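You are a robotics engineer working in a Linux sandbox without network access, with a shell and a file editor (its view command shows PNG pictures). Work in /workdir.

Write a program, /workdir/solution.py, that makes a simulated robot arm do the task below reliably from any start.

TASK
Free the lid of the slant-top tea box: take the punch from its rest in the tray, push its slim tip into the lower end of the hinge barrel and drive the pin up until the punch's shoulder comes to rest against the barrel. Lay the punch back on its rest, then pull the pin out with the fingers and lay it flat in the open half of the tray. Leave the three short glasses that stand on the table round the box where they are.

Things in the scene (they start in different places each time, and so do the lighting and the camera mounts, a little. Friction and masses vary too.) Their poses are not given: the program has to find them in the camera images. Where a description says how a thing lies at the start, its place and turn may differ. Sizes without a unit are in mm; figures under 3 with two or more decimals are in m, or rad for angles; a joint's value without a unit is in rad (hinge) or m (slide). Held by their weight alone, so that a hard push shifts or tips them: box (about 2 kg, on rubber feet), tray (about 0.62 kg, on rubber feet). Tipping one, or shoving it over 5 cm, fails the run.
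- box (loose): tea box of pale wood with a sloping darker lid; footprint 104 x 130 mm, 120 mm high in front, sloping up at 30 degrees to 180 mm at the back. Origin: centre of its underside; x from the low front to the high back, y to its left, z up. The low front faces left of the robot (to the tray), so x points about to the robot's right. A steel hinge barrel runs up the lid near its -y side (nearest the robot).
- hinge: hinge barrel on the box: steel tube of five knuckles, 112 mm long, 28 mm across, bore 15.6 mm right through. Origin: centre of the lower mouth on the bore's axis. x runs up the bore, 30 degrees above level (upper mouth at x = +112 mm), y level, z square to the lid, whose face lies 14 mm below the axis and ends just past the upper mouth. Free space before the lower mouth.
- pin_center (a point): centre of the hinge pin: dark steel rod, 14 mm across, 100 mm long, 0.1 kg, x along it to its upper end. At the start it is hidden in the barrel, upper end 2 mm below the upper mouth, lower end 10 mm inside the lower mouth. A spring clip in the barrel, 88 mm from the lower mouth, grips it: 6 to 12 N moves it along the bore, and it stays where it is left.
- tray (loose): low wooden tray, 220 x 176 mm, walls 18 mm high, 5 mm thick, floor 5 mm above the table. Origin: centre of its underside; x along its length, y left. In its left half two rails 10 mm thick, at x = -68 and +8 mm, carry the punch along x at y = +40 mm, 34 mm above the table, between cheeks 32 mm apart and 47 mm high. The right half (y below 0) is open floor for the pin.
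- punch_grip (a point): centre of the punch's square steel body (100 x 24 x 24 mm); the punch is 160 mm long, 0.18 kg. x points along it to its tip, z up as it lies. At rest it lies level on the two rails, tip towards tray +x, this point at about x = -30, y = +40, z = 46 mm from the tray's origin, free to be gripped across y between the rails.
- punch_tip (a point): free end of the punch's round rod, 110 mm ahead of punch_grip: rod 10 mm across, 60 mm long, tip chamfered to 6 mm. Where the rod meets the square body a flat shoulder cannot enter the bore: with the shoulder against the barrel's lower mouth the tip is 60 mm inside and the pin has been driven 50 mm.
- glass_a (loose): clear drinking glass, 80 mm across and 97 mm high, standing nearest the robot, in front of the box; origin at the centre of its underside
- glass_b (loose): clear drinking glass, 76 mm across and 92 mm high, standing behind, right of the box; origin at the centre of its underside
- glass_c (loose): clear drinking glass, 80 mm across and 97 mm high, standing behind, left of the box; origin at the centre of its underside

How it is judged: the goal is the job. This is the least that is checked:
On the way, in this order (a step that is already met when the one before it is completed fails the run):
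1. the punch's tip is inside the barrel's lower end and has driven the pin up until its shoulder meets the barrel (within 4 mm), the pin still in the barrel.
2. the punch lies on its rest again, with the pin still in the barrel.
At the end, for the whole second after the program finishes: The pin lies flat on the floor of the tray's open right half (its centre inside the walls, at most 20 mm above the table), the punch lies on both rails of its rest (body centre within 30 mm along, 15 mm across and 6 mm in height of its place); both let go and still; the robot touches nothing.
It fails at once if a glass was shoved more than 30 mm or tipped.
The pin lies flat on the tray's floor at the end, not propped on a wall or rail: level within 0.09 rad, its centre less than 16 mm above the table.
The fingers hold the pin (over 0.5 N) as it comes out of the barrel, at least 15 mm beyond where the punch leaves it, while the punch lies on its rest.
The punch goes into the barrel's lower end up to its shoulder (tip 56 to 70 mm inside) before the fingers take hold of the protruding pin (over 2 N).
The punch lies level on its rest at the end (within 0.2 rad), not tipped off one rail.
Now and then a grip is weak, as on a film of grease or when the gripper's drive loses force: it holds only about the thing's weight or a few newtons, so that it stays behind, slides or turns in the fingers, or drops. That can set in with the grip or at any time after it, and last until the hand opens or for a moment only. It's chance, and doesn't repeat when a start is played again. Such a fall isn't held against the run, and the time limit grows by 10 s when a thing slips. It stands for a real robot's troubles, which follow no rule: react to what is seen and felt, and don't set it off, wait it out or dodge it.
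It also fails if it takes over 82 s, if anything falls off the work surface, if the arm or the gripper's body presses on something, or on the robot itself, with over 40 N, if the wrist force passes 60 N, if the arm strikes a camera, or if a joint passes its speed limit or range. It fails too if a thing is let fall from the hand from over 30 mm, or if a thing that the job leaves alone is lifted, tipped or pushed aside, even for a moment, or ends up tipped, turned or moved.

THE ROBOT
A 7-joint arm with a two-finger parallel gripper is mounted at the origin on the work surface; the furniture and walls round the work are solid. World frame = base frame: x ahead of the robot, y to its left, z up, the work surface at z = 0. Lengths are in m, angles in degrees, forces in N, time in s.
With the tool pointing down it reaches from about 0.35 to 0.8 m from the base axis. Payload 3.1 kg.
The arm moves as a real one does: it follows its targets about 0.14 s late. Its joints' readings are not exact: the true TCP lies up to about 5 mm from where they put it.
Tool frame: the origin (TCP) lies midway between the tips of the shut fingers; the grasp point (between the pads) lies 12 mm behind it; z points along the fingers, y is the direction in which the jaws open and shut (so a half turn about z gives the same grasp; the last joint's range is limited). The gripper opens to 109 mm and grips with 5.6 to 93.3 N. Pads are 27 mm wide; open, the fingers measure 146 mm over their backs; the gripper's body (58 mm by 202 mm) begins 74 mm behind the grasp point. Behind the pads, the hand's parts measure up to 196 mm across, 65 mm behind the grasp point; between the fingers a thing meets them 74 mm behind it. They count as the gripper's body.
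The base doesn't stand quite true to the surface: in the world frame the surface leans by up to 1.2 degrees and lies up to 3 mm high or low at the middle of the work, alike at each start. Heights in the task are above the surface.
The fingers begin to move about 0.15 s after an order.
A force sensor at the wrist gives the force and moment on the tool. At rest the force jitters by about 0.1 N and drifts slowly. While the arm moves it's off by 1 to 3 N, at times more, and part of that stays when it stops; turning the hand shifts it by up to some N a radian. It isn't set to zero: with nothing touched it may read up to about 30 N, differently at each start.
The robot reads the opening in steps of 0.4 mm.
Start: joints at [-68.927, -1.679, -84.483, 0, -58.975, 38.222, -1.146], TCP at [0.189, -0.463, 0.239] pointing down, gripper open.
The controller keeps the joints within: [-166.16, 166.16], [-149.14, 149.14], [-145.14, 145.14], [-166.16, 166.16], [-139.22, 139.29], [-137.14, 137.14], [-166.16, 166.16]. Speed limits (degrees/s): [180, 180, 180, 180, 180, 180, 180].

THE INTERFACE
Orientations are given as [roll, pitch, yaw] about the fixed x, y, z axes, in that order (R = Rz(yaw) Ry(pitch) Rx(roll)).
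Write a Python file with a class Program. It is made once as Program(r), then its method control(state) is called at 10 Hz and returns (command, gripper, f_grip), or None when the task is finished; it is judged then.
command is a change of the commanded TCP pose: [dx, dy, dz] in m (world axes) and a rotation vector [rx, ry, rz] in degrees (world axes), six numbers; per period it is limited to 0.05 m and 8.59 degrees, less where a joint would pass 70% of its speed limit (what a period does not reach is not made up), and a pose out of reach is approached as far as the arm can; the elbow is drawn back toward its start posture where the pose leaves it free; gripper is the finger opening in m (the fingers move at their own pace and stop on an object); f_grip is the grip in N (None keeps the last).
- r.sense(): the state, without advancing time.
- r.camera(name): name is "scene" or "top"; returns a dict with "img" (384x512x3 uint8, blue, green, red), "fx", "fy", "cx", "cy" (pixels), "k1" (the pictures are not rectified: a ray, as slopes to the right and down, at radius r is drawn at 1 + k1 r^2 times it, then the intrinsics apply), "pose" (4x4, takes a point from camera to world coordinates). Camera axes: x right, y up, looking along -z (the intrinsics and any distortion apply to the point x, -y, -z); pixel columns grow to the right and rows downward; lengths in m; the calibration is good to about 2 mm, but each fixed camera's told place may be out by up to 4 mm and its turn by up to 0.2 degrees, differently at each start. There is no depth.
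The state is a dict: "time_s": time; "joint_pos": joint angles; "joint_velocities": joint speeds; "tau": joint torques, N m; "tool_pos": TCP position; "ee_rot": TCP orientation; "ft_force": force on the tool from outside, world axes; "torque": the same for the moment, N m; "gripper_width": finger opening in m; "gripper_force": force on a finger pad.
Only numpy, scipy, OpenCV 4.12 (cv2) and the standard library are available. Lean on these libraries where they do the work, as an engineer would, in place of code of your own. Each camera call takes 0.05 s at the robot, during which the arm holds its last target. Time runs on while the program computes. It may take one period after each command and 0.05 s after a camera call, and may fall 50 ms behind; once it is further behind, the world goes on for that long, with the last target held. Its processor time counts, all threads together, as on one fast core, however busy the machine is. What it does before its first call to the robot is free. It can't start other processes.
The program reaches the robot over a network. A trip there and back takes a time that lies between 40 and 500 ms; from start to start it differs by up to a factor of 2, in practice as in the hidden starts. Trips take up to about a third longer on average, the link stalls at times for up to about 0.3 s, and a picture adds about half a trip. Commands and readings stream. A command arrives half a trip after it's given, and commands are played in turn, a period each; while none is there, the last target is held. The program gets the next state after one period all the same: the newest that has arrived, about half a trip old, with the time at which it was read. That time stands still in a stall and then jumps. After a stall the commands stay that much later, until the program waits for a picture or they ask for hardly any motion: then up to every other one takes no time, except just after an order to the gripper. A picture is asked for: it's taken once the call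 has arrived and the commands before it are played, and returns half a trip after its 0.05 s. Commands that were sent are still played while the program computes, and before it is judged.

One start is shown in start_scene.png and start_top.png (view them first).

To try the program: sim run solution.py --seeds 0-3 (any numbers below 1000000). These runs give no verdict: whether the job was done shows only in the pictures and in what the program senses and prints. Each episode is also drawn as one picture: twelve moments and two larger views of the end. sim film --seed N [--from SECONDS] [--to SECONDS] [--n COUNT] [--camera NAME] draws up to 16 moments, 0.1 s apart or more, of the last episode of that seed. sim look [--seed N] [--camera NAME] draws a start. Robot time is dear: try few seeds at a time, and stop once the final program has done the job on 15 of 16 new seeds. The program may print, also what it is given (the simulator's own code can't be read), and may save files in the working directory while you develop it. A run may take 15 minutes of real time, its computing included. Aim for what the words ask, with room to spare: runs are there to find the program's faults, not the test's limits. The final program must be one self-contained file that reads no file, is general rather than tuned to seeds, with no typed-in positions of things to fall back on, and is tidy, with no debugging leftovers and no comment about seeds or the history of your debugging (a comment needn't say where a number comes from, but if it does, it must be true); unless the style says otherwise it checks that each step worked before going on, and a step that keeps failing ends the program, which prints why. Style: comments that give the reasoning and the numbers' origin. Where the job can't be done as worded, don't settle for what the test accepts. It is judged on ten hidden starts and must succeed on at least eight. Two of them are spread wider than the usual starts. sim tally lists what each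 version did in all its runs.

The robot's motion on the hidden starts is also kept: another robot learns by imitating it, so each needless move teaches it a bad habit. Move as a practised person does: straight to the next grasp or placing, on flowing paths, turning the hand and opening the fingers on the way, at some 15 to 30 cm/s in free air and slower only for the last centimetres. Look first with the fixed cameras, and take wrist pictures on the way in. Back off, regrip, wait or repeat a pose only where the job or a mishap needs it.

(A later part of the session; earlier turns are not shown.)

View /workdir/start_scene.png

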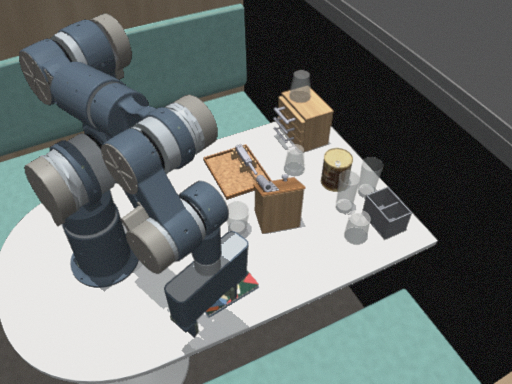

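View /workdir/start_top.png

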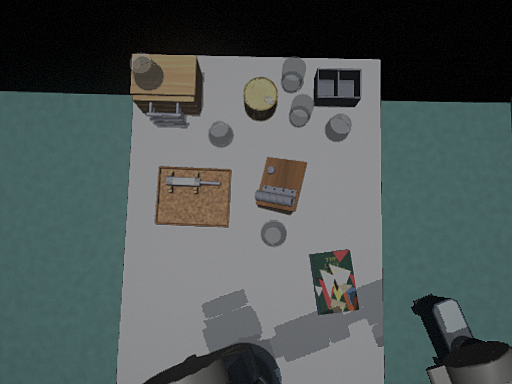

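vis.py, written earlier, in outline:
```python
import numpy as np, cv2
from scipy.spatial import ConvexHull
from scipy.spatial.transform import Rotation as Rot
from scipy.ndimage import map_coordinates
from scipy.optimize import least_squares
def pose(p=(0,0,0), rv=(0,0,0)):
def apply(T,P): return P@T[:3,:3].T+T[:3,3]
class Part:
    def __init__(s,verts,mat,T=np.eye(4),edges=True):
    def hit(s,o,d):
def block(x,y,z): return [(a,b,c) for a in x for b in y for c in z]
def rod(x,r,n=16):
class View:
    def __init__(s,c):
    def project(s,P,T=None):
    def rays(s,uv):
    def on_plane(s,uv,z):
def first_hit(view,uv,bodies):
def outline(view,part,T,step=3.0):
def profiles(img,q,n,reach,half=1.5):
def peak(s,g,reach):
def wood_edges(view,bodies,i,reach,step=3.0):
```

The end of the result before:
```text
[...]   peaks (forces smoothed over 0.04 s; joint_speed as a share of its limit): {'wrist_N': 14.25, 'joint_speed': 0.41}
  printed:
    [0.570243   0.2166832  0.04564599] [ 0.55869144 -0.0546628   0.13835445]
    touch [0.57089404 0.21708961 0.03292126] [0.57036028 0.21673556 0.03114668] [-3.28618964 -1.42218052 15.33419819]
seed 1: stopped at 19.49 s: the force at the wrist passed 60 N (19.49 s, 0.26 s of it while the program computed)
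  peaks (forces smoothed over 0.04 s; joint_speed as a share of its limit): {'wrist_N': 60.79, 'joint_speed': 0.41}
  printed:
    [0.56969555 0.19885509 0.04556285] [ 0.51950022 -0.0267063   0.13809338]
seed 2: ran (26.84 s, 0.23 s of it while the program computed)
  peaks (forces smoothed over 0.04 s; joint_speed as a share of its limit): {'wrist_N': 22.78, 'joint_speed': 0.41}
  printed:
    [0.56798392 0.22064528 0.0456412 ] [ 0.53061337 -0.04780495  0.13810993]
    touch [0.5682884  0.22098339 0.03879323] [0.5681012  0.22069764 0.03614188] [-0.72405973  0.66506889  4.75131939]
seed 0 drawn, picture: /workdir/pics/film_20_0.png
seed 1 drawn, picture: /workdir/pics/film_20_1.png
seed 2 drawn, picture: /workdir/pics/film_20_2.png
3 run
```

```bash
cd /workdir; ls data/exp2*; cat > show2.py <<'E'
import pickle,numpy as np,cv2,glob
from vis import *
np.set_printoptions(precision=1,suppress=True,linewidth=200)
for f in sorted(glob.glob('data/exp2*')):
  L,P=pickle.load(open(f,'rb')); print(f)
  for i,l in enumerate(L):
    if l['tag'] in('close','lift') or (l['tag']=='touch' and i%2): print(i,l['tag'],'%.2f'%l['time_s'],l['cmd']*1000,(l['tool_pos']-l['cmd'])*1000,l['ft_force']-L[55]['ft_force'],(l['torque']-L[55]['torque'])*100,'%.1f %.1f'%(l['gripper_width']*1000,l['gripper_force']))
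  rows=[]
  for n in('top','scene'):
    r=[]
    for k in(2,4,8):
        v=View(P[k][n]); u,w=v.project(P[k]['st']['tool_pos']+[0,-.03,.03]).astype(int)
        r.append(cv2.resize(P[k][n]['img'][w-52:w+52,u-52:u+52],None,fx=6,fy=6,interpolation=cv2.INTER_CUBIC))
    rows.append(np.hstack(r))
  cv2.imwrite('z_%s.png'%f[10:17],np.vstack(rows))
E
python3 show2.py; ls z_*
```

View /workdir/pics/film_20_1.png

```text
data/exp2_0.35472.pkl
data/exp2_0.36827.pkl
data/exp2_0.35472.pkl
59 close 6.83 [568.1 220.7  33.6] [0.7 0.3 0.1] [-0.   0.2  0.8] [ 0.5 -1.5  0.5] 55.1 0.0
60 close 7.17 [568.1 220.7  33.6] [ 0.6  0.3 -0.3] [0.1 0.5 0.6] [-0.2 -1.8 -0.2] 55.1 0.0
61 close 7.28 [568.1 220.7  33.6] [ 0.3  0.2 -0.5] [-0.1 -0.   1.2] [ 0.3 -0.6  0.8] 55.1 0.0
62 close 7.38 [568.1 220.7  33.6] [ 0.2  0.2 -0.5] [-0.2  0.3  0.6] [-0.3 -0.6  0.6] 42.5 0.0
63 close 7.47 [568.1 220.7  33.6] [ 0.1  0.1 -0.6] [-0.1  0.3  0.7] [ 0.5  0.1 -0.4] 24.8 0.0
64 close 7.58 [568.1 220.7  33.6] [ 0.1  0.1 -0.6] [0.2 0.4 0.8] [-1.1 -6.6 -0.3] 23.8 59.9
65 close 7.67 [568.1 220.7  33.6] [ 0.1  0.1 -0.6] [0.1 0.1 1. ] [ 1.7 -9.  -0.3] 23.8 59.9
66 close 7.78 [568.1 220.7  33.6] [ 0.1  0.1 -0.6] [0.4 0.4 1.1] [  1.9 -12.6  -0.7] 23.8 59.9
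67 close 7.87 [568.1 220.7  33.6] [ 0.1  0.1 -0.6] [0.1 0.6 1.4] [  2.6 -12.9  -1. ] 23.8 59.9
68 close 7.97 [568.1 220.7  33.6] [ 0.1  0.1 -0.6] [0.5 0.5 1.7] [  3.4 -16.8  -0.1] 23.8 59.9
69 lift 8.08 [568.1 220.7  34.3] [ 0.1  0.1 -1.3] [0.4 0.6 2. ] [  4.3 -19.3  -0.5] 23.8 59.9
70 lift 8.44 [568.1 220.7  38.3] [-0.   0.1 -5.2] [0.7 0.  1.6] [  0.2 -20.5   1.3] 23.8 59.9
71 lift 8.54 [568.1 220.7  46.7] [ -0.1   0.1 -13.6] [0.6 0.5 1. ] [  2.4 -17.5   1.1] 23.8 59.9
72 lift 8.64 [568.1 220.7  59. ] [ -1.   -0.2 -25.9] [ 0.9 -0.1 -2. ] [ 5.2 -7.9  0.1] 23.8 59.9
73 lift 8.74 [568.1 220.7  73.6] [ -3.1  -0.9 -37. ] [-0.1  0.  -3.6] [ 0.4  8.4 -0.9] 23.8 59.9
74 lift 8.83 [568.1 220.7  88.2] [ -1.6  -0.4 -42.3] [-0.5 -0.5 -2. ] [ 4.4 -2.3 -0.4] 23.8 59.9
75 lift 8.94 [568.1 220.7 100.6] [  0.2   0.3 -39.2] [-0.3  0.4 -1.7] [ 5.2 -3.2 -0.4] 23.8 59.9
76 lift 9.04 [568.1 220.7 109. ] [  0.8   0.5 -32.5] [ 0.  -0.1 -1. ] [ 3.2 -1.4  0.1] 23.8 59.9
77 lift 9.14 [568.1 220.7 113. ] [  1.1   0.6 -22.3] [ 0.8 -0.5 -1.3] [ 3.6 -2.4 -0.7] 23.8 59.9
78 lift 9.24 [568.1 220.7 113.6] [  1.2   0.6 -11.6] [ 0.5  0.7 -1.2] [ 4.3 -2.2 -0.6] 23.8 59.9
177 touch 20.26 [568.1 220.7  36.6] [-0.1  0.   3. ] [-4.7 -0.9 16.1] [-107.8  117.7  -22.6] 23.8 60.0
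179 touch 20.47 [568.1 220.7  36.1] [-0.1  0.   3.4] [-5.1 -0.5 18.3] [-119.3  130.6  -25. ] 23.8 60.0
181 touch 20.66 [568.1 220.7  36.1] [-0.   0.1  3.2] [-5.7 -0.5 22.7] [-138.7  151.5  -28.2] 23.8 60.0
183 touch 20.87 [568.1 220.7  36.1] [0.2 0.3 2.7] [-5.4 -0.2 19.8] [-109.7  136.3  -24.3] 23.8 60.0
data/exp2_0.36827.pkl
59 close 6.59 [570.4 216.7  33.6] [0.7 0.3 0.1] [0.2 0.4 0.4] [ 0.6 -0.3  1.1] 55.1 0.0
60 close 6.92 [570.4 216.7  33.6] [ 0.5  0.3 -0.4] [-0.   0.6  0.5] [ 1.1  0.9 -0. ] 55.1 0.0
61 close 7.03 [570.4 216.7  33.6] [ 0.3  0.2 -0.5] [ 0.2 -0.   0.5] [ 0.3 -0.4 -0.5] 54.7 0.0
62 close 7.13 [570.4 216.7  33.6] [ 0.2  0.1 -0.5] [-0.1  0.4  0.5] [ 0.8 -0.2  0.9] 41.0 0.0
63 close 7.22 [570.4 216.7  33.6] [ 0.1  0.1 -0.6] [ 2.   0.7 -0.3] [19.7 29.9  4.1] 23.8 51.2
64 close 7.33 [570.4 216.7  33.6] [ 0.1  0.1 -0.6] [0.5 0.3 0.9] [-2.1 -8.1  0.7] 23.8 60.0
65 close 7.43 [570.4 216.7  33.6] [ 0.1  0.1 -0.6] [0.5 0.3 0.7] [ -0.7 -10.9   0.6] 23.8 60.0
66 close 7.53 [570.4 216.7  33.6] [ 0.1  0.1 -0.6] [0.6 0.4 0.7] [  2.3 -13.3   0.2] 23.8 60.0
67 close 7.62 [570.4 216.7  33.6] [ 0.1  0.1 -0.6] [0.7 0.6 1.1] [  2.6 -15.2  -0.1] 23.8 60.0
68 close 7.73 [570.4 216.7  33.6] [ 0.1  0.1 -0.6] [0.9 0.6 1.4] [  3.8 -19.6   0.2] 23.8 60.0
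69 lift 7.83 [570.4 216.7  34.3] [ 0.1  0.1 -1.3] [0.8 0.6 1.7] [  4.5 -22.5   0.7] 23.8 60.0
70 lift 8.17 [570.4 216.7  38.3] [-0.   0.1 -5.2] [1.  0.3 1. ] [ -3.2 -21.7   0.2] 23.8 60.0
71 lift 8.27 [570.4 216.7  46.7] [ -0.2   0.1 -13.6] [0.8 0.7 0.4] [  5.  -17.2   0.6] 23.8 60.0
72 lift 8.37 [570.4 216.7  59. ] [ -1.3  -0.3 -25.7] [ 0.4 -0.1 -2.7] [ 3.8 -6.9  0.5] 23.8 60.0
73 lift 8.46 [570.4 216.7  73.6] [ -1.8  -0.7 -36.2] [ 0.8 -0.1 -3. ] [ -5.  -23.8   2.9] 23.8 60.0
74 lift 8.56 [570.4 216.7  88.3] [ -1.4  -0.2 -40.6] [ 0.1 -0.  -2.4] [ 4.9 -1.4  0.3] 23.8 60.0
75 lift 8.67 [570.4 216.7 100.6] [ -0.4   0.1 -38.3] [ 0.2 -0.6 -3. ] [ 0.7 -0.4  0.8] 23.8 60.0
76 lift 8.77 [570.4 216.7 109. ] [  0.6   0.4 -31.4] [ 1.5  0.3 -1.9] [ 2.7 -2.5 -0.1] 23.8 60.0
77 lift 8.86 [570.4 216.7 113. ] [  1.1   0.6 -22.2] [-0.3  0.3 -2.4] [ 2.3 -2.6  1.7] 23.8 60.0
78 lift 8.96 [570.4 216.7 113.6] [  1.2   0.6 -11.5] [ 0.1 -0.5 -1. ] [ 0.3 -2.2  0.8] 23.8 60.0
177 touch 19.90 [570.4 216.7  36.6] [-0.2  0.1  0.2] [-0.2  0.3 -1.7] [ 2.3 -1.2 -0.1] 23.8 60.0
179 touch 20.10 [570.4 216.7  35.6] [-0.1  0.2  0.9] [ 0.2  0.2 -1.6] [ 2.7 -2.2  1.4] 23.8 60.0
181 touch 20.29 [570.4 216.7  34.6] [-0.   0.2  1.1] [ 0.2  0.3 -1.7] [ 1.6 -1.   1.2] 23.8 60.0
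183 touch 20.49 [570.4 216.7  33.6] [0.1 0.2 1.3] [-0.   0.2 -1.8] [ 2.4 -2.3  0.9] 23.8 60.0
185 touch 20.69 [570.4 216.7  32.6] [0.2 0.3 1.4] [ 0.6  0.3 -1.5] [ 1.8 -1.7  0.5] 23.8 60.0
187 touch 20.90 [570.4 216.7  31.6] [0.4 0.3 1.5] [ 0.3  0.3 -1.8] [ 1.5 -0.2  0.2] 23.8 60.0
189 touch 21.09 [570.4 216.7  31.1] [0.5 0.3 1.9] [-0.9 -0.2  4.8] [-13.9  24.2  -0.5] 23.8 60.0
191 touch 21.30 [570.4 216.7  31.1] [0.5 0.4 1.8] [-2.7 -0.3 12.3] [-25.3  57.6   0.7] 23.8 60.0
193 touch 21.50 [570.4 216.7  31.1] [0.5 0.4 1.8] [-3.3 -0.7 13.5] [-28.3  67.3  -0.6] 23.8 60.0
z_0.35472.png
z_0.36827.png
```

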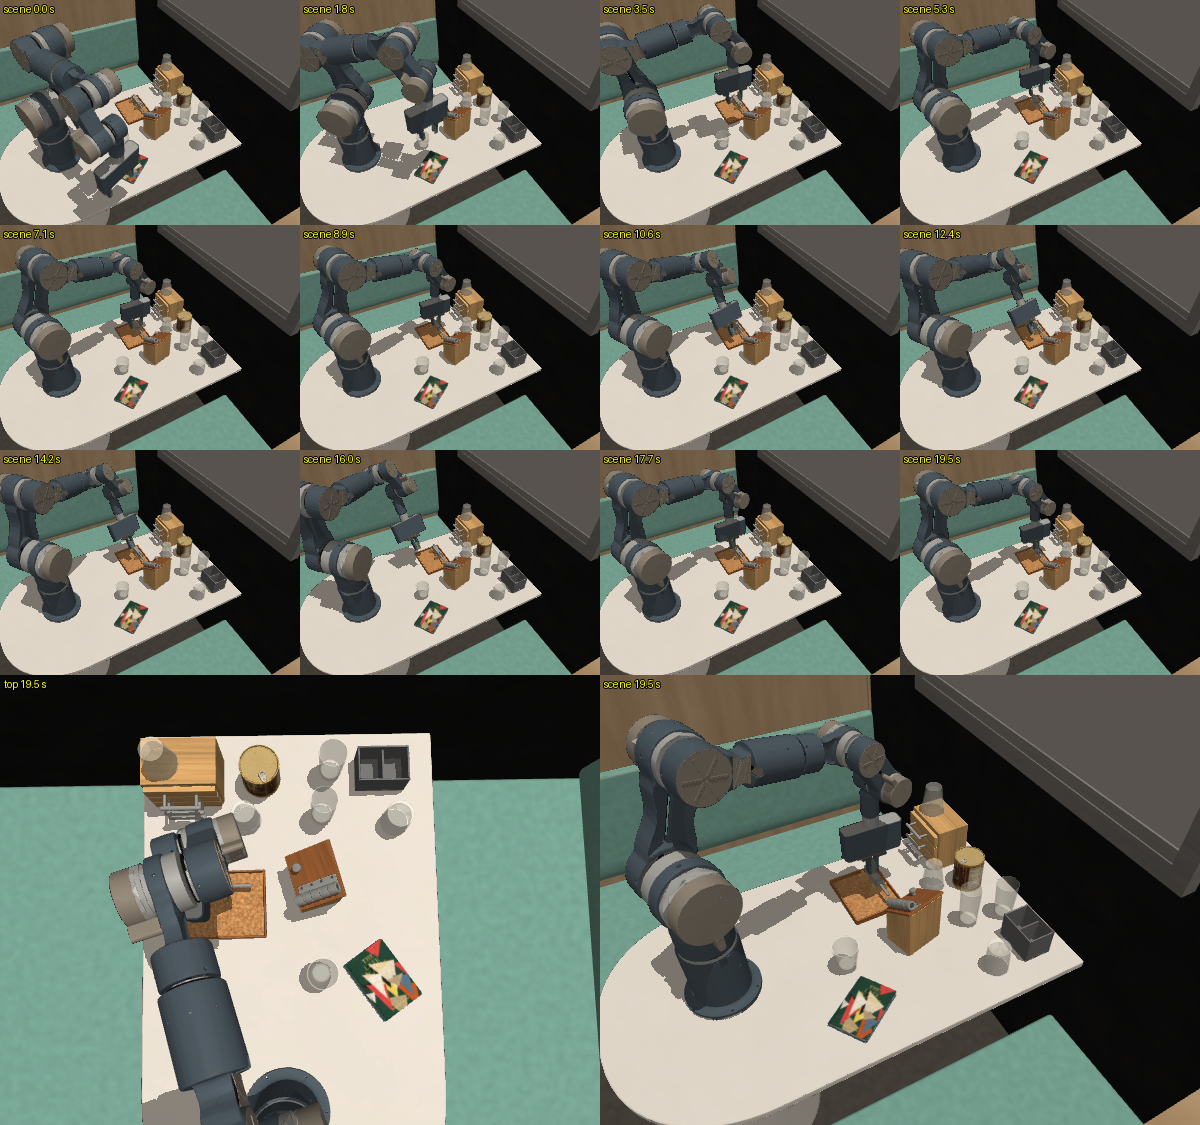

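View /workdir/z_0.35472.png

View /workdir/z_0.36827.png

```bash
cd /workdir; sim film --seed 1 --from 7 --to 19.5 --n 16 --camera top; python3 - <<'E'
import pickle,numpy as np
np.set_printoptions(precision=1,suppress=True,linewidth=200)
L,P=pickle.load(open('data/exp2_0.35472.pkl','rb'))
for i,l in enumerate(L):
    if 78<i<178 and (i%3==0 or i>160): print(i,l['tag'],'%.2f'%l['time_s'],l['cmd']*1000,(l['tool_pos']-l['cmd'])*1000,l['ft_force']-L[55]['ft_force'],(l['torque']-L[55]['torque'])*100,'%.1f %.1f'%(l['gripper_width']*1000,l['gripper_force']))
E
```

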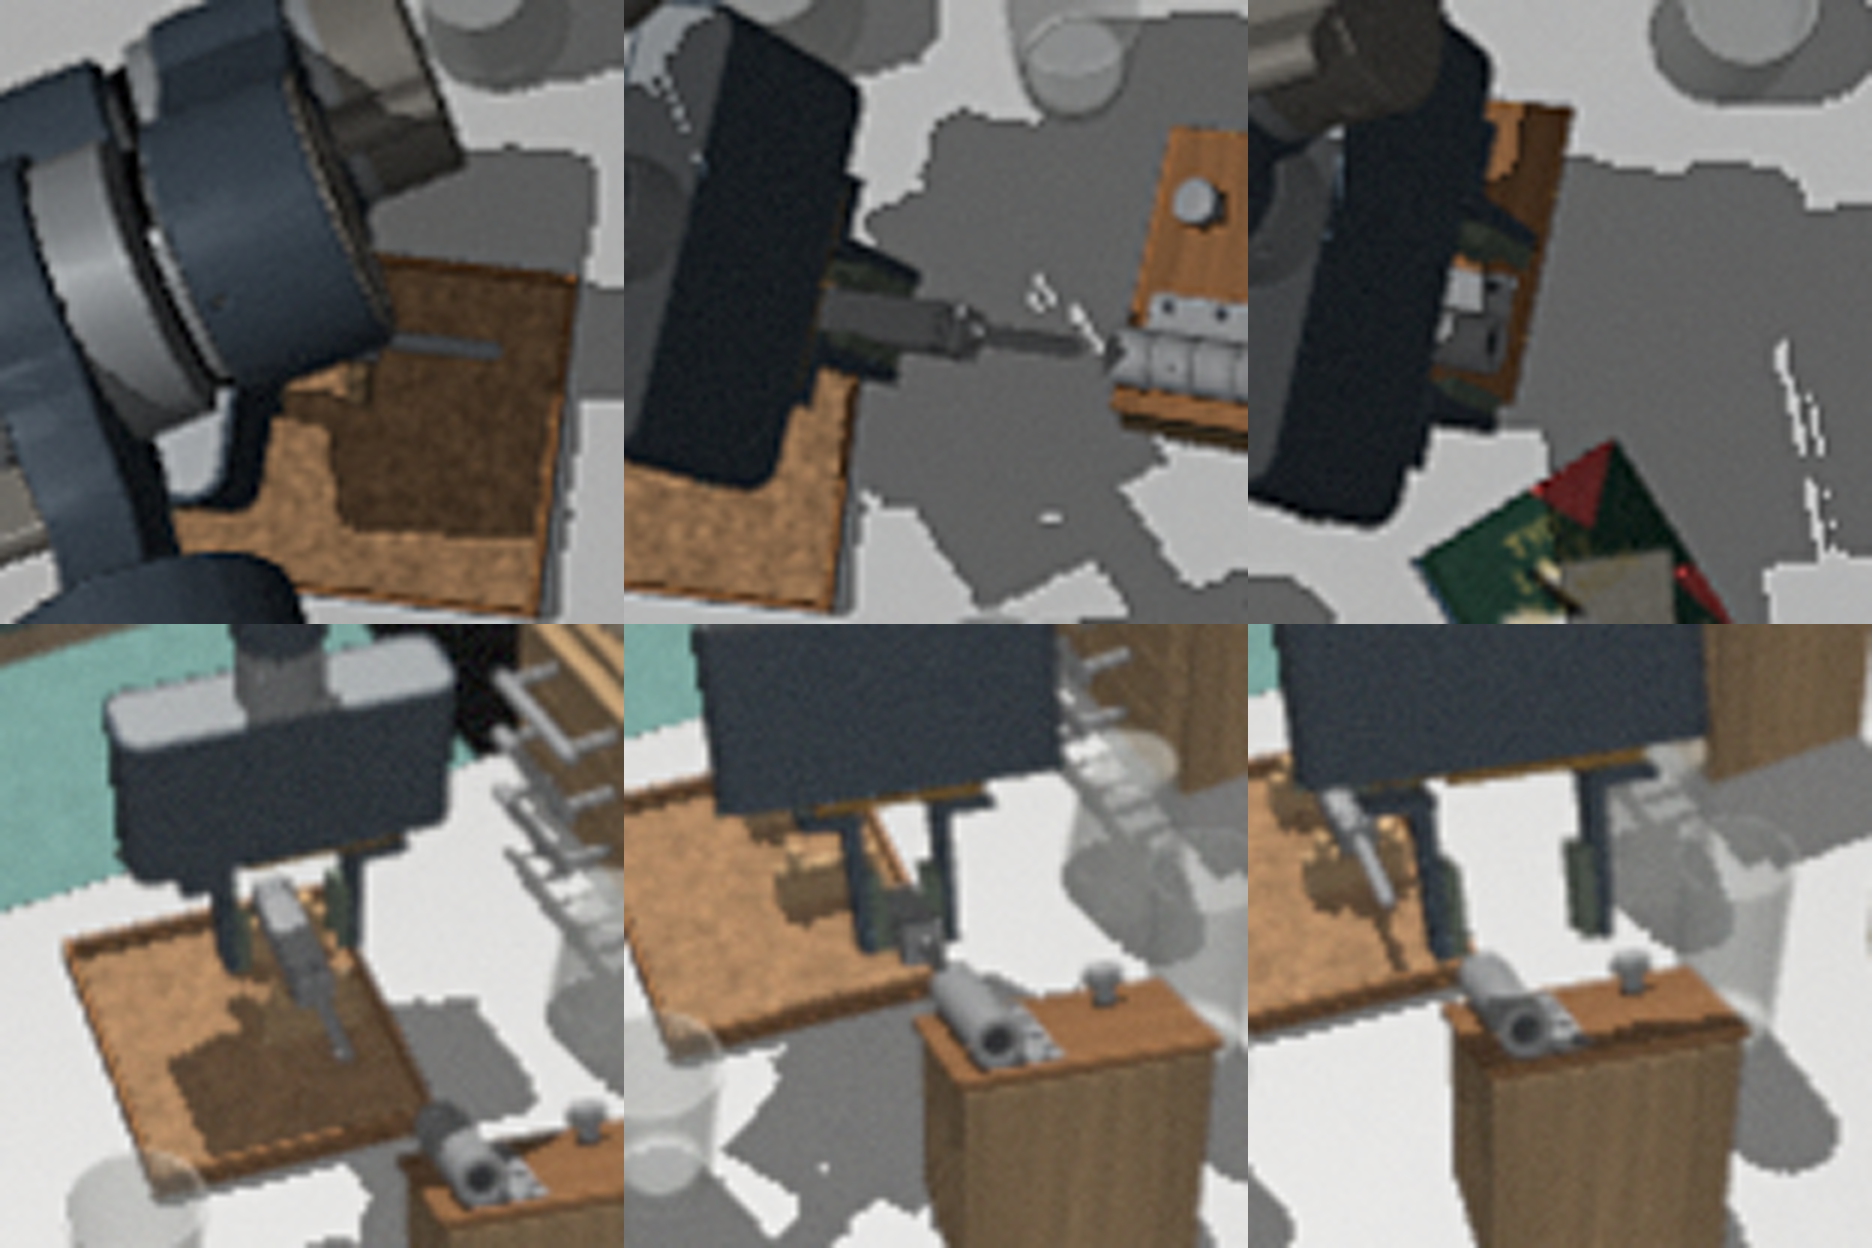

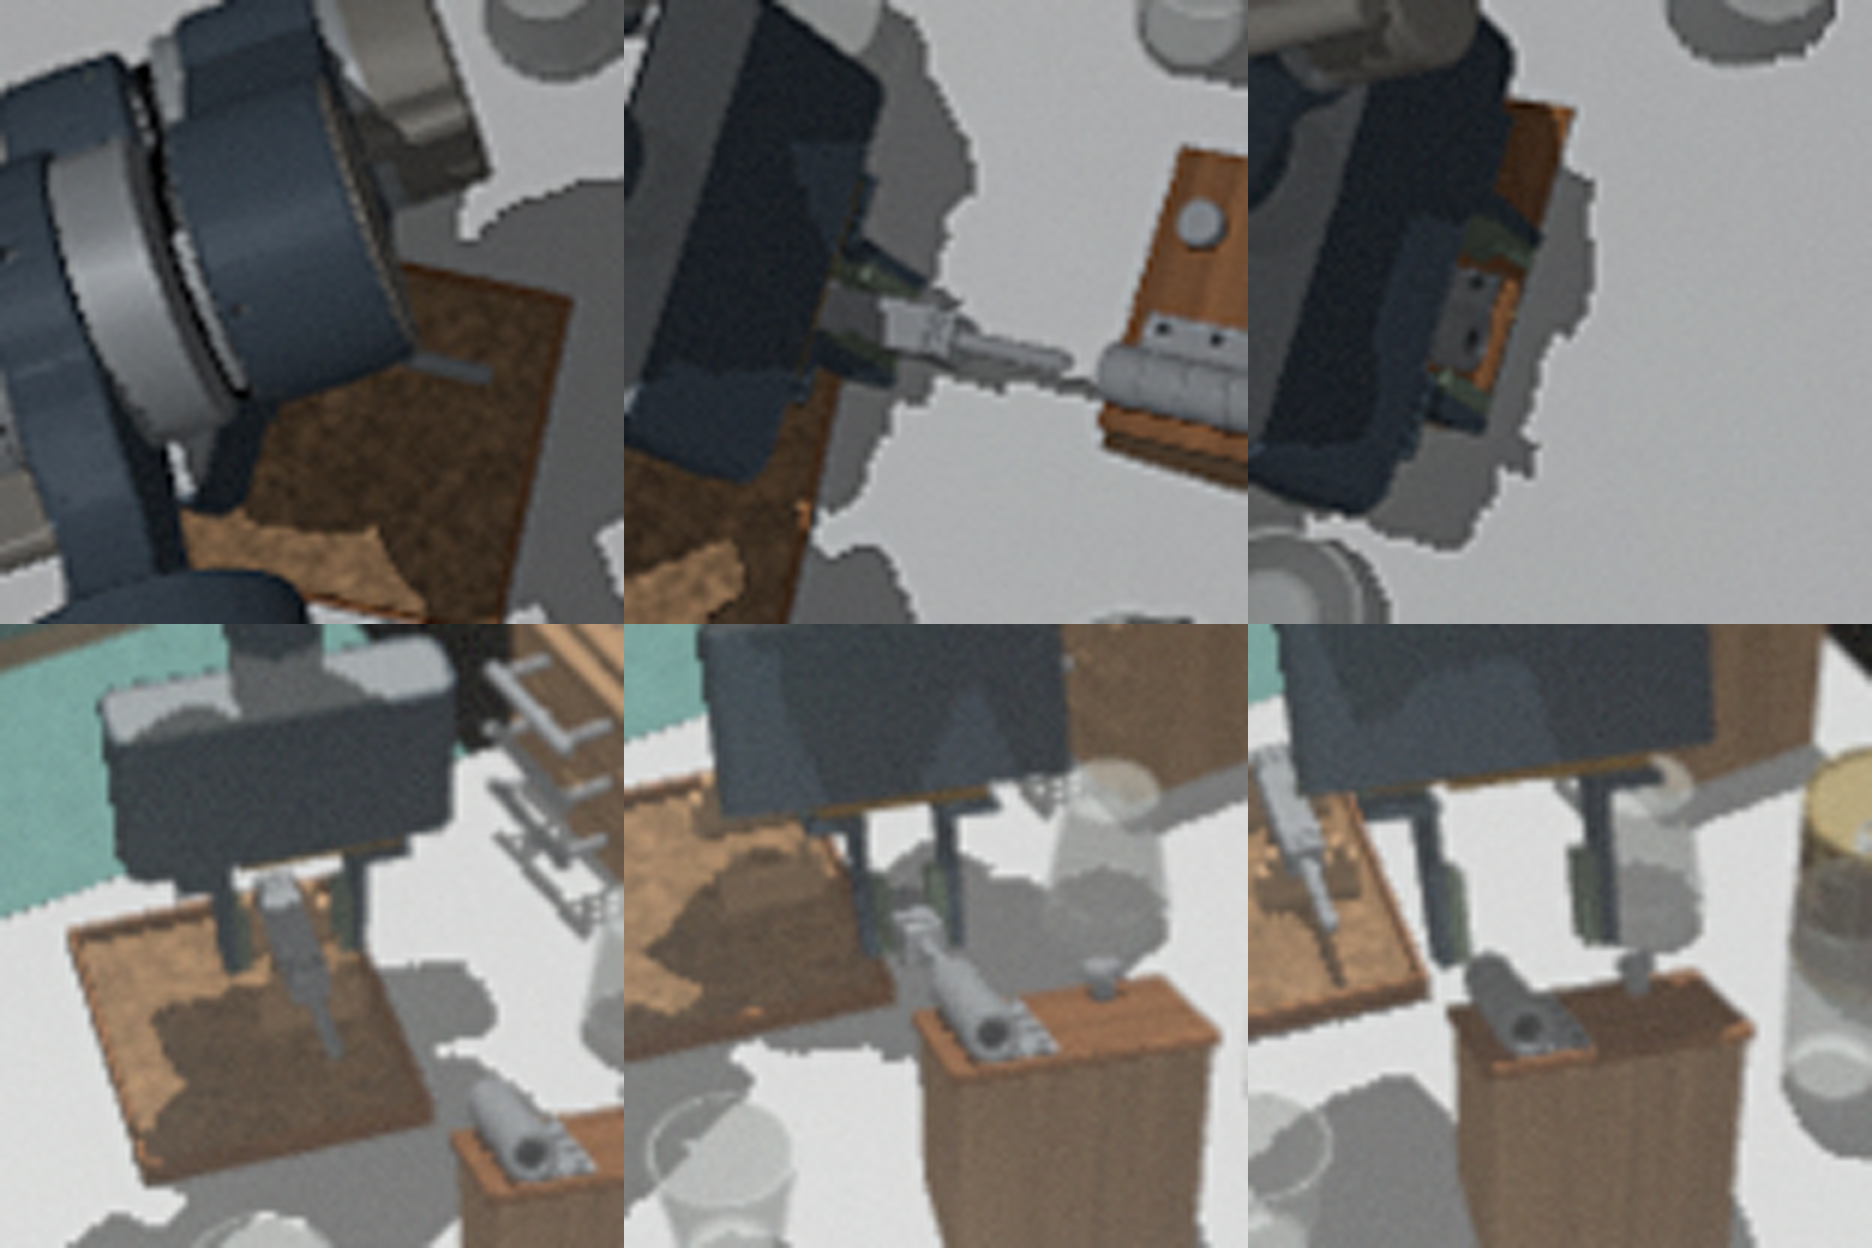

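```text
picture: /workdir/pics/part_0_1.png
81  9.54 [567.4 209.2 110.2] [ 0.2 11.5  2. ] [ 0.1 -0.1 -1.9] [ 4.2 -1.2  1.1] 23.8 59.9
84  9.85 [564.2 160.1  95.2] [ 3.2 49.6 14.6] [-0.1  1.2 -1.6] [20.4  0.7  1.1] 23.8 59.9
87  10.15 [560.   96.5  75.8] [ 5.2 70.8 21. ] [-0.3  0.7 -1.5] [40.4 -7.8  0.3] 23.8 59.9
90  10.43 [557.7  59.7  64.6] [ 3.7 48.9 12.8] [-0.6  0.  -0.6] [ 67.8 -17.9   1.8] 23.8 59.9
93  10.75 [557.4  55.9  63.4] [ 0.2  8.4 -0.5] [ 0.3  0.3 -1.9] [ 91.2 -24.8   2.1] 23.8 59.9
96  11.04 [557.4  55.9  63.4] [1.  0.9 0.2] [ 0.2  0.6 -0.8] [ 97.9 -26.2   2.1] 23.8 59.9
99  11.34 [557.6  56.   63.6] [ 0.3  0.2 -0.1] [-0.2  0.4 -1.3] [100.  -25.2   1.9] 23.8 59.9
102  11.94 [566.7  63.3  71.4] [-9.8 -7.5 -8.3] [-0.1  0.  -1. ] [ 98.6 -25.2   1.4] 23.8 59.9
105  12.25 [589.4  81.6  91. ] [-21.6 -17.5 -18.8] [ 0.4 -0.2 -1.7] [101.  -22.3   0.7] 23.8 33.9
108  12.55 [612.2  99.9 110.6] [-21.3 -17.5 -19.2] [ 0.3 -0.4 -1.6] [101.2 -26.2   1.3] 23.8 60.0
111  12.84 [621.3 107.2 118.4] [-9.3 -7.  -9.4] [ 0.8  1.8 -0.6] [101.7 -29.8   3.5] 23.8 60.0
114  13.15 [621.5 107.4 118.6] [-0.7 -0.4 -1.5] [ 0.5  0.5 -0.9] [101.  -28.9   2. ] 23.8 60.0
117  13.45 [621.5 107.4 118.6] [-0.2  0.  -0.8] [-0.4  0.2 -1.1] [101.4 -26.    1.3] 23.8 60.0
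120  14.01 [619.3 108.4 119.4] [ 2.3 -0.7 -1.3] [-0.1  0.3 -1.3] [ 99.7 -27.1   1.4] 23.8 60.0
123  14.30 [598.7 118.2 126.9] [ 19.7 -10.3  -7.7] [ 0.8  0.6 -1.5] [ 98.4 -28.4   3.5] 23.8 60.0
126  14.60 [563.1 135.  140. ] [ 33.7 -15.7 -12.3] [-0.   0.6 -0.8] [100.  -29.6   3.9] 23.8 60.0
129  14.90 [535.5 148.  150.1] [ 26.3 -11.4  -9. ] [-0.   0.5 -0.8] [102.9 -24.1   0.1] 23.8 60.0
132  15.21 [529.1 151.1 152.5] [ 6.3 -2.2 -2.1] [ 0.2  1.4 -1.4] [102.1 -22.3  -0.5] 23.8 60.0
135  15.50 [529.1 151.1 152.5] [ 0.4 -0.3 -0.8] [-0.1  0.7 -0.9] [100.1 -26.1   2.4] 23.8 60.0
138  15.81 [529.1 151.1 152.5] [ 0.2 -0.  -0.7] [ 0.2  0.6 -1.2] [100.6 -26.5   1.6] 23.8 60.0
141  16.34 [530.5 153.5 149.7] [-1.3 -2.3  2.2] [-0.   0.3 -0.9] [100.8 -27.1   3.1] 23.8 60.0
144  16.66 [537.3 165.7 135.9] [ -6.7 -10.2  11.8] [ 0.3  0.4 -1.2] [ 93.9 -23.1   1.7] 23.8 60.0
147  16.96 [548.6 185.9 113.1] [-10.2 -18.1  20.1] [ 0.5  1.7 -1.8] [ 93.  -23.    2.5] 23.8 60.0
150  17.19 [559.9 206.1  90.2] [-15.1 -26.3  30.1] [-0.7  0.1 -1.1] [ 67.7 -16.4   1.6] 23.8 60.0
153  17.54 [566.7 218.2  76.4] [ -9.3 -16.3  17.5] [ 0.5  0.8 -1.1] [31.2 -8.   0.8] 23.8 60.0
156  17.85 [568.1 220.7  73.6] [-2.7 -4.8  4.1] [-0.1  0.5 -1.2] [12.5 -3.3  1.4] 23.8 60.0
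159  18.15 [568.1 220.7  73.6] [-0.1 -0.  -0.2] [ 0.1  0.2 -1.7] [ 4.3 -1.6  0.9] 23.8 60.0
161  18.66 [568.1 220.7  71.6] [0.4 0.3 1.8] [-0.   0.4 -1.3] [ 3.3 -2.1  0.7] 23.8 60.0
162  18.76 [568.1 220.7  67.8] [0.3 0.2 5.6] [-0.4  0.3 -1.1] [2.1 0.3 0.9] 23.8 60.0
163  18.86 [568.1 220.7  62.2] [ 0.7  0.4 11. ] [ 0.2  0.5 -1. ] [ 3.1 -0.9  0.3] 23.8 60.0
164  18.96 [568.1 220.7  55.6] [ 0.7  0.3 15.9] [ 0.4  0.8 -0.7] [ 3.3 -4.4  0.1] 23.8 60.0
165  18.97 [568.1 220.7  49.1] [ 0.6  0.3 22.1] [ 0.2  0.8 -1. ] [ 3.5 -2.3  0.6] 23.8 60.0
166  19.16 [568.1 220.7  43.5] [-1.3 -0.4 18. ] [-0.3  0.5 -2.1] [2.5 0.7 0.7] 23.8 60.0
167  19.26 [568.1 220.7  39.7] [-1.1 -0.3 20.9] [-1.  -0.5 -1.1] [-0.2  8.3  1.2] 23.8 60.0
168  19.36 [568.1 220.7  38. ] [ 2.3  0.9 20.8] [ 1.   0.7 -0.5] [  8.2 -14.2   0.8] 23.8 60.0
169  19.46 [568.1 220.7  37.6] [ 0.4  0.2 13.6] [ 0.   0.3 -1.9] [2.8 0.9 0.7] 23.8 60.0
170  19.56 [568.1 220.7  37.6] [-1.3 -0.3  6.3] [-0.1  0.2 -2.6] [2.2 2.3 0.6] 23.8 60.0
171  19.66 [568.1 220.7  37.6] [-0.9 -0.1  2.3] [-0.4  1.2  7. ] [-28.9  17.9  -5.4] 23.8 60.0
172  19.76 [568.1 220.7  37.6] [-0.2 -0.   2.1] [-2.6 -0.2 12.7] [-74.4  73.4 -15.8] 23.8 60.0
173  19.86 [568.1 220.7  37.6] [-0.1 -0.   2.1] [-3.7 -0.6 14.3] [-93.3  92.8 -17.9] 23.8 60.0
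174  19.97 [568.1 220.7  37.6] [-0.1  0.   2. ] [-4.1 -0.6 15. ] [-102.6  103.   -18.3] 23.8 60.0
175  20.06 [568.1 220.7  37.6] [-0.1  0.   2. ] [-4.2 -0.7 15.3] [-105.   108.1  -19.6] 23.8 60.0
176 touch 20.16 [568.1 220.7  37.1] [-0.1  0.   2.5] [-4.4 -0.7 15.5] [-106.7  113.2  -20.9] 23.8 60.0
177 touch 20.26 [568.1 220.7  36.6] [-0.1  0.   3. ] [-4.7 -0.9 16.1] [-107.8  117.7  -22.6] 23.8 60.0
```

View /workdir/pics/part_0_1.png

```bash
cd /workdir; cat > show3.py <<'E'
import pickle,numpy as np,cv2,glob
from vis import *
for f in sorted(glob.glob('data/exp2*')):
  L,P=pickle.load(open(f,'rb')); print(f)
  rows=[]
  for n in('top','scene'):
    r=[]
    for k in(5,6,7):
        v=View(P[k][n]); u,w=v.project(P[k]['st']['tool_pos']+[0,.0,.06]).astype(int)
        r.append(cv2.resize(P[k][n]['img'][w-52:w+52,u-52:u+52],None,fx=6,fy=6,interpolation=cv2.INTER_CUBIC))
    rows.append(np.hstack(r))
  cv2.imwrite('z_%s.png'%f[10:17],(255*(np.vstack(rows)/255)**.7).astype(np.uint8))
E
python3 show3.py
```

View /workdir/z_0.35472.png

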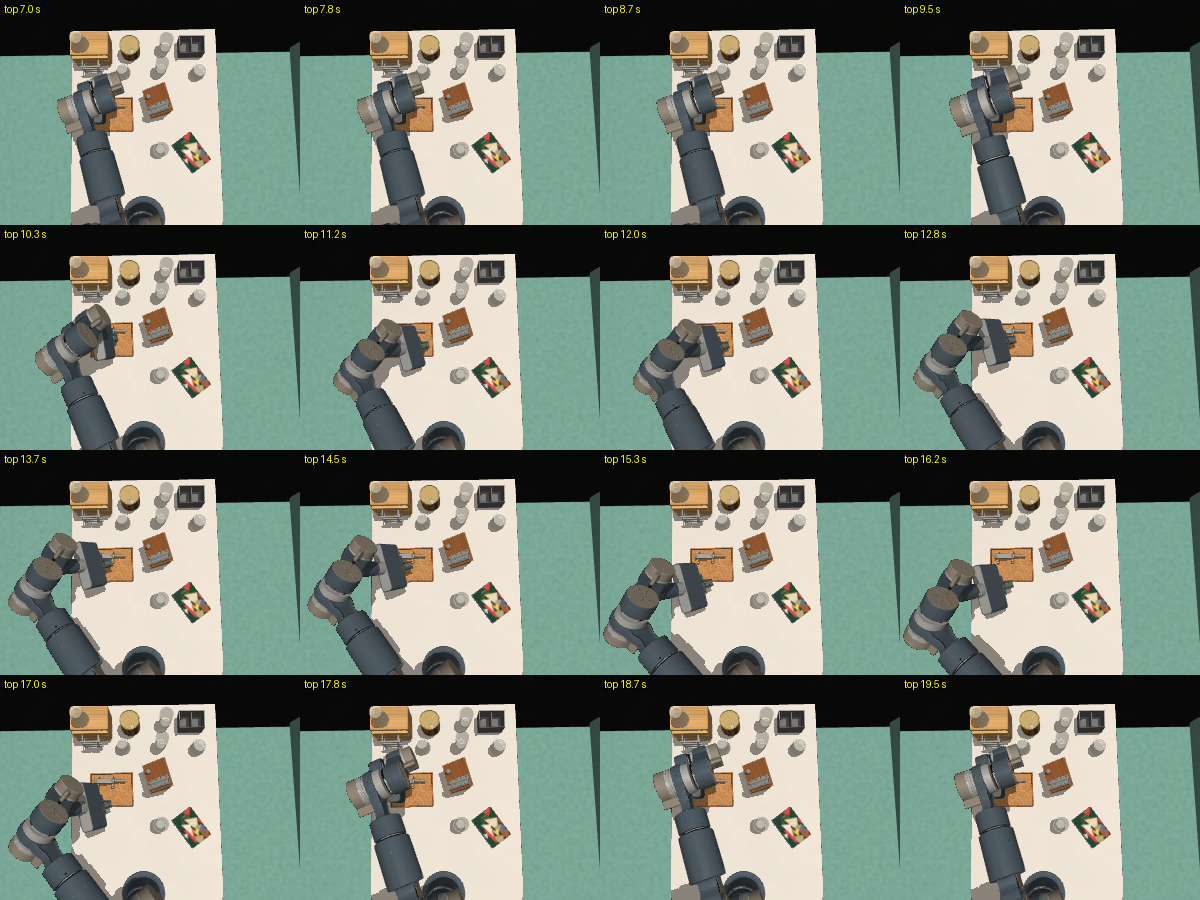

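```text
data/exp2_0.35472.pkl
data/exp2_0.36827.pkl
```

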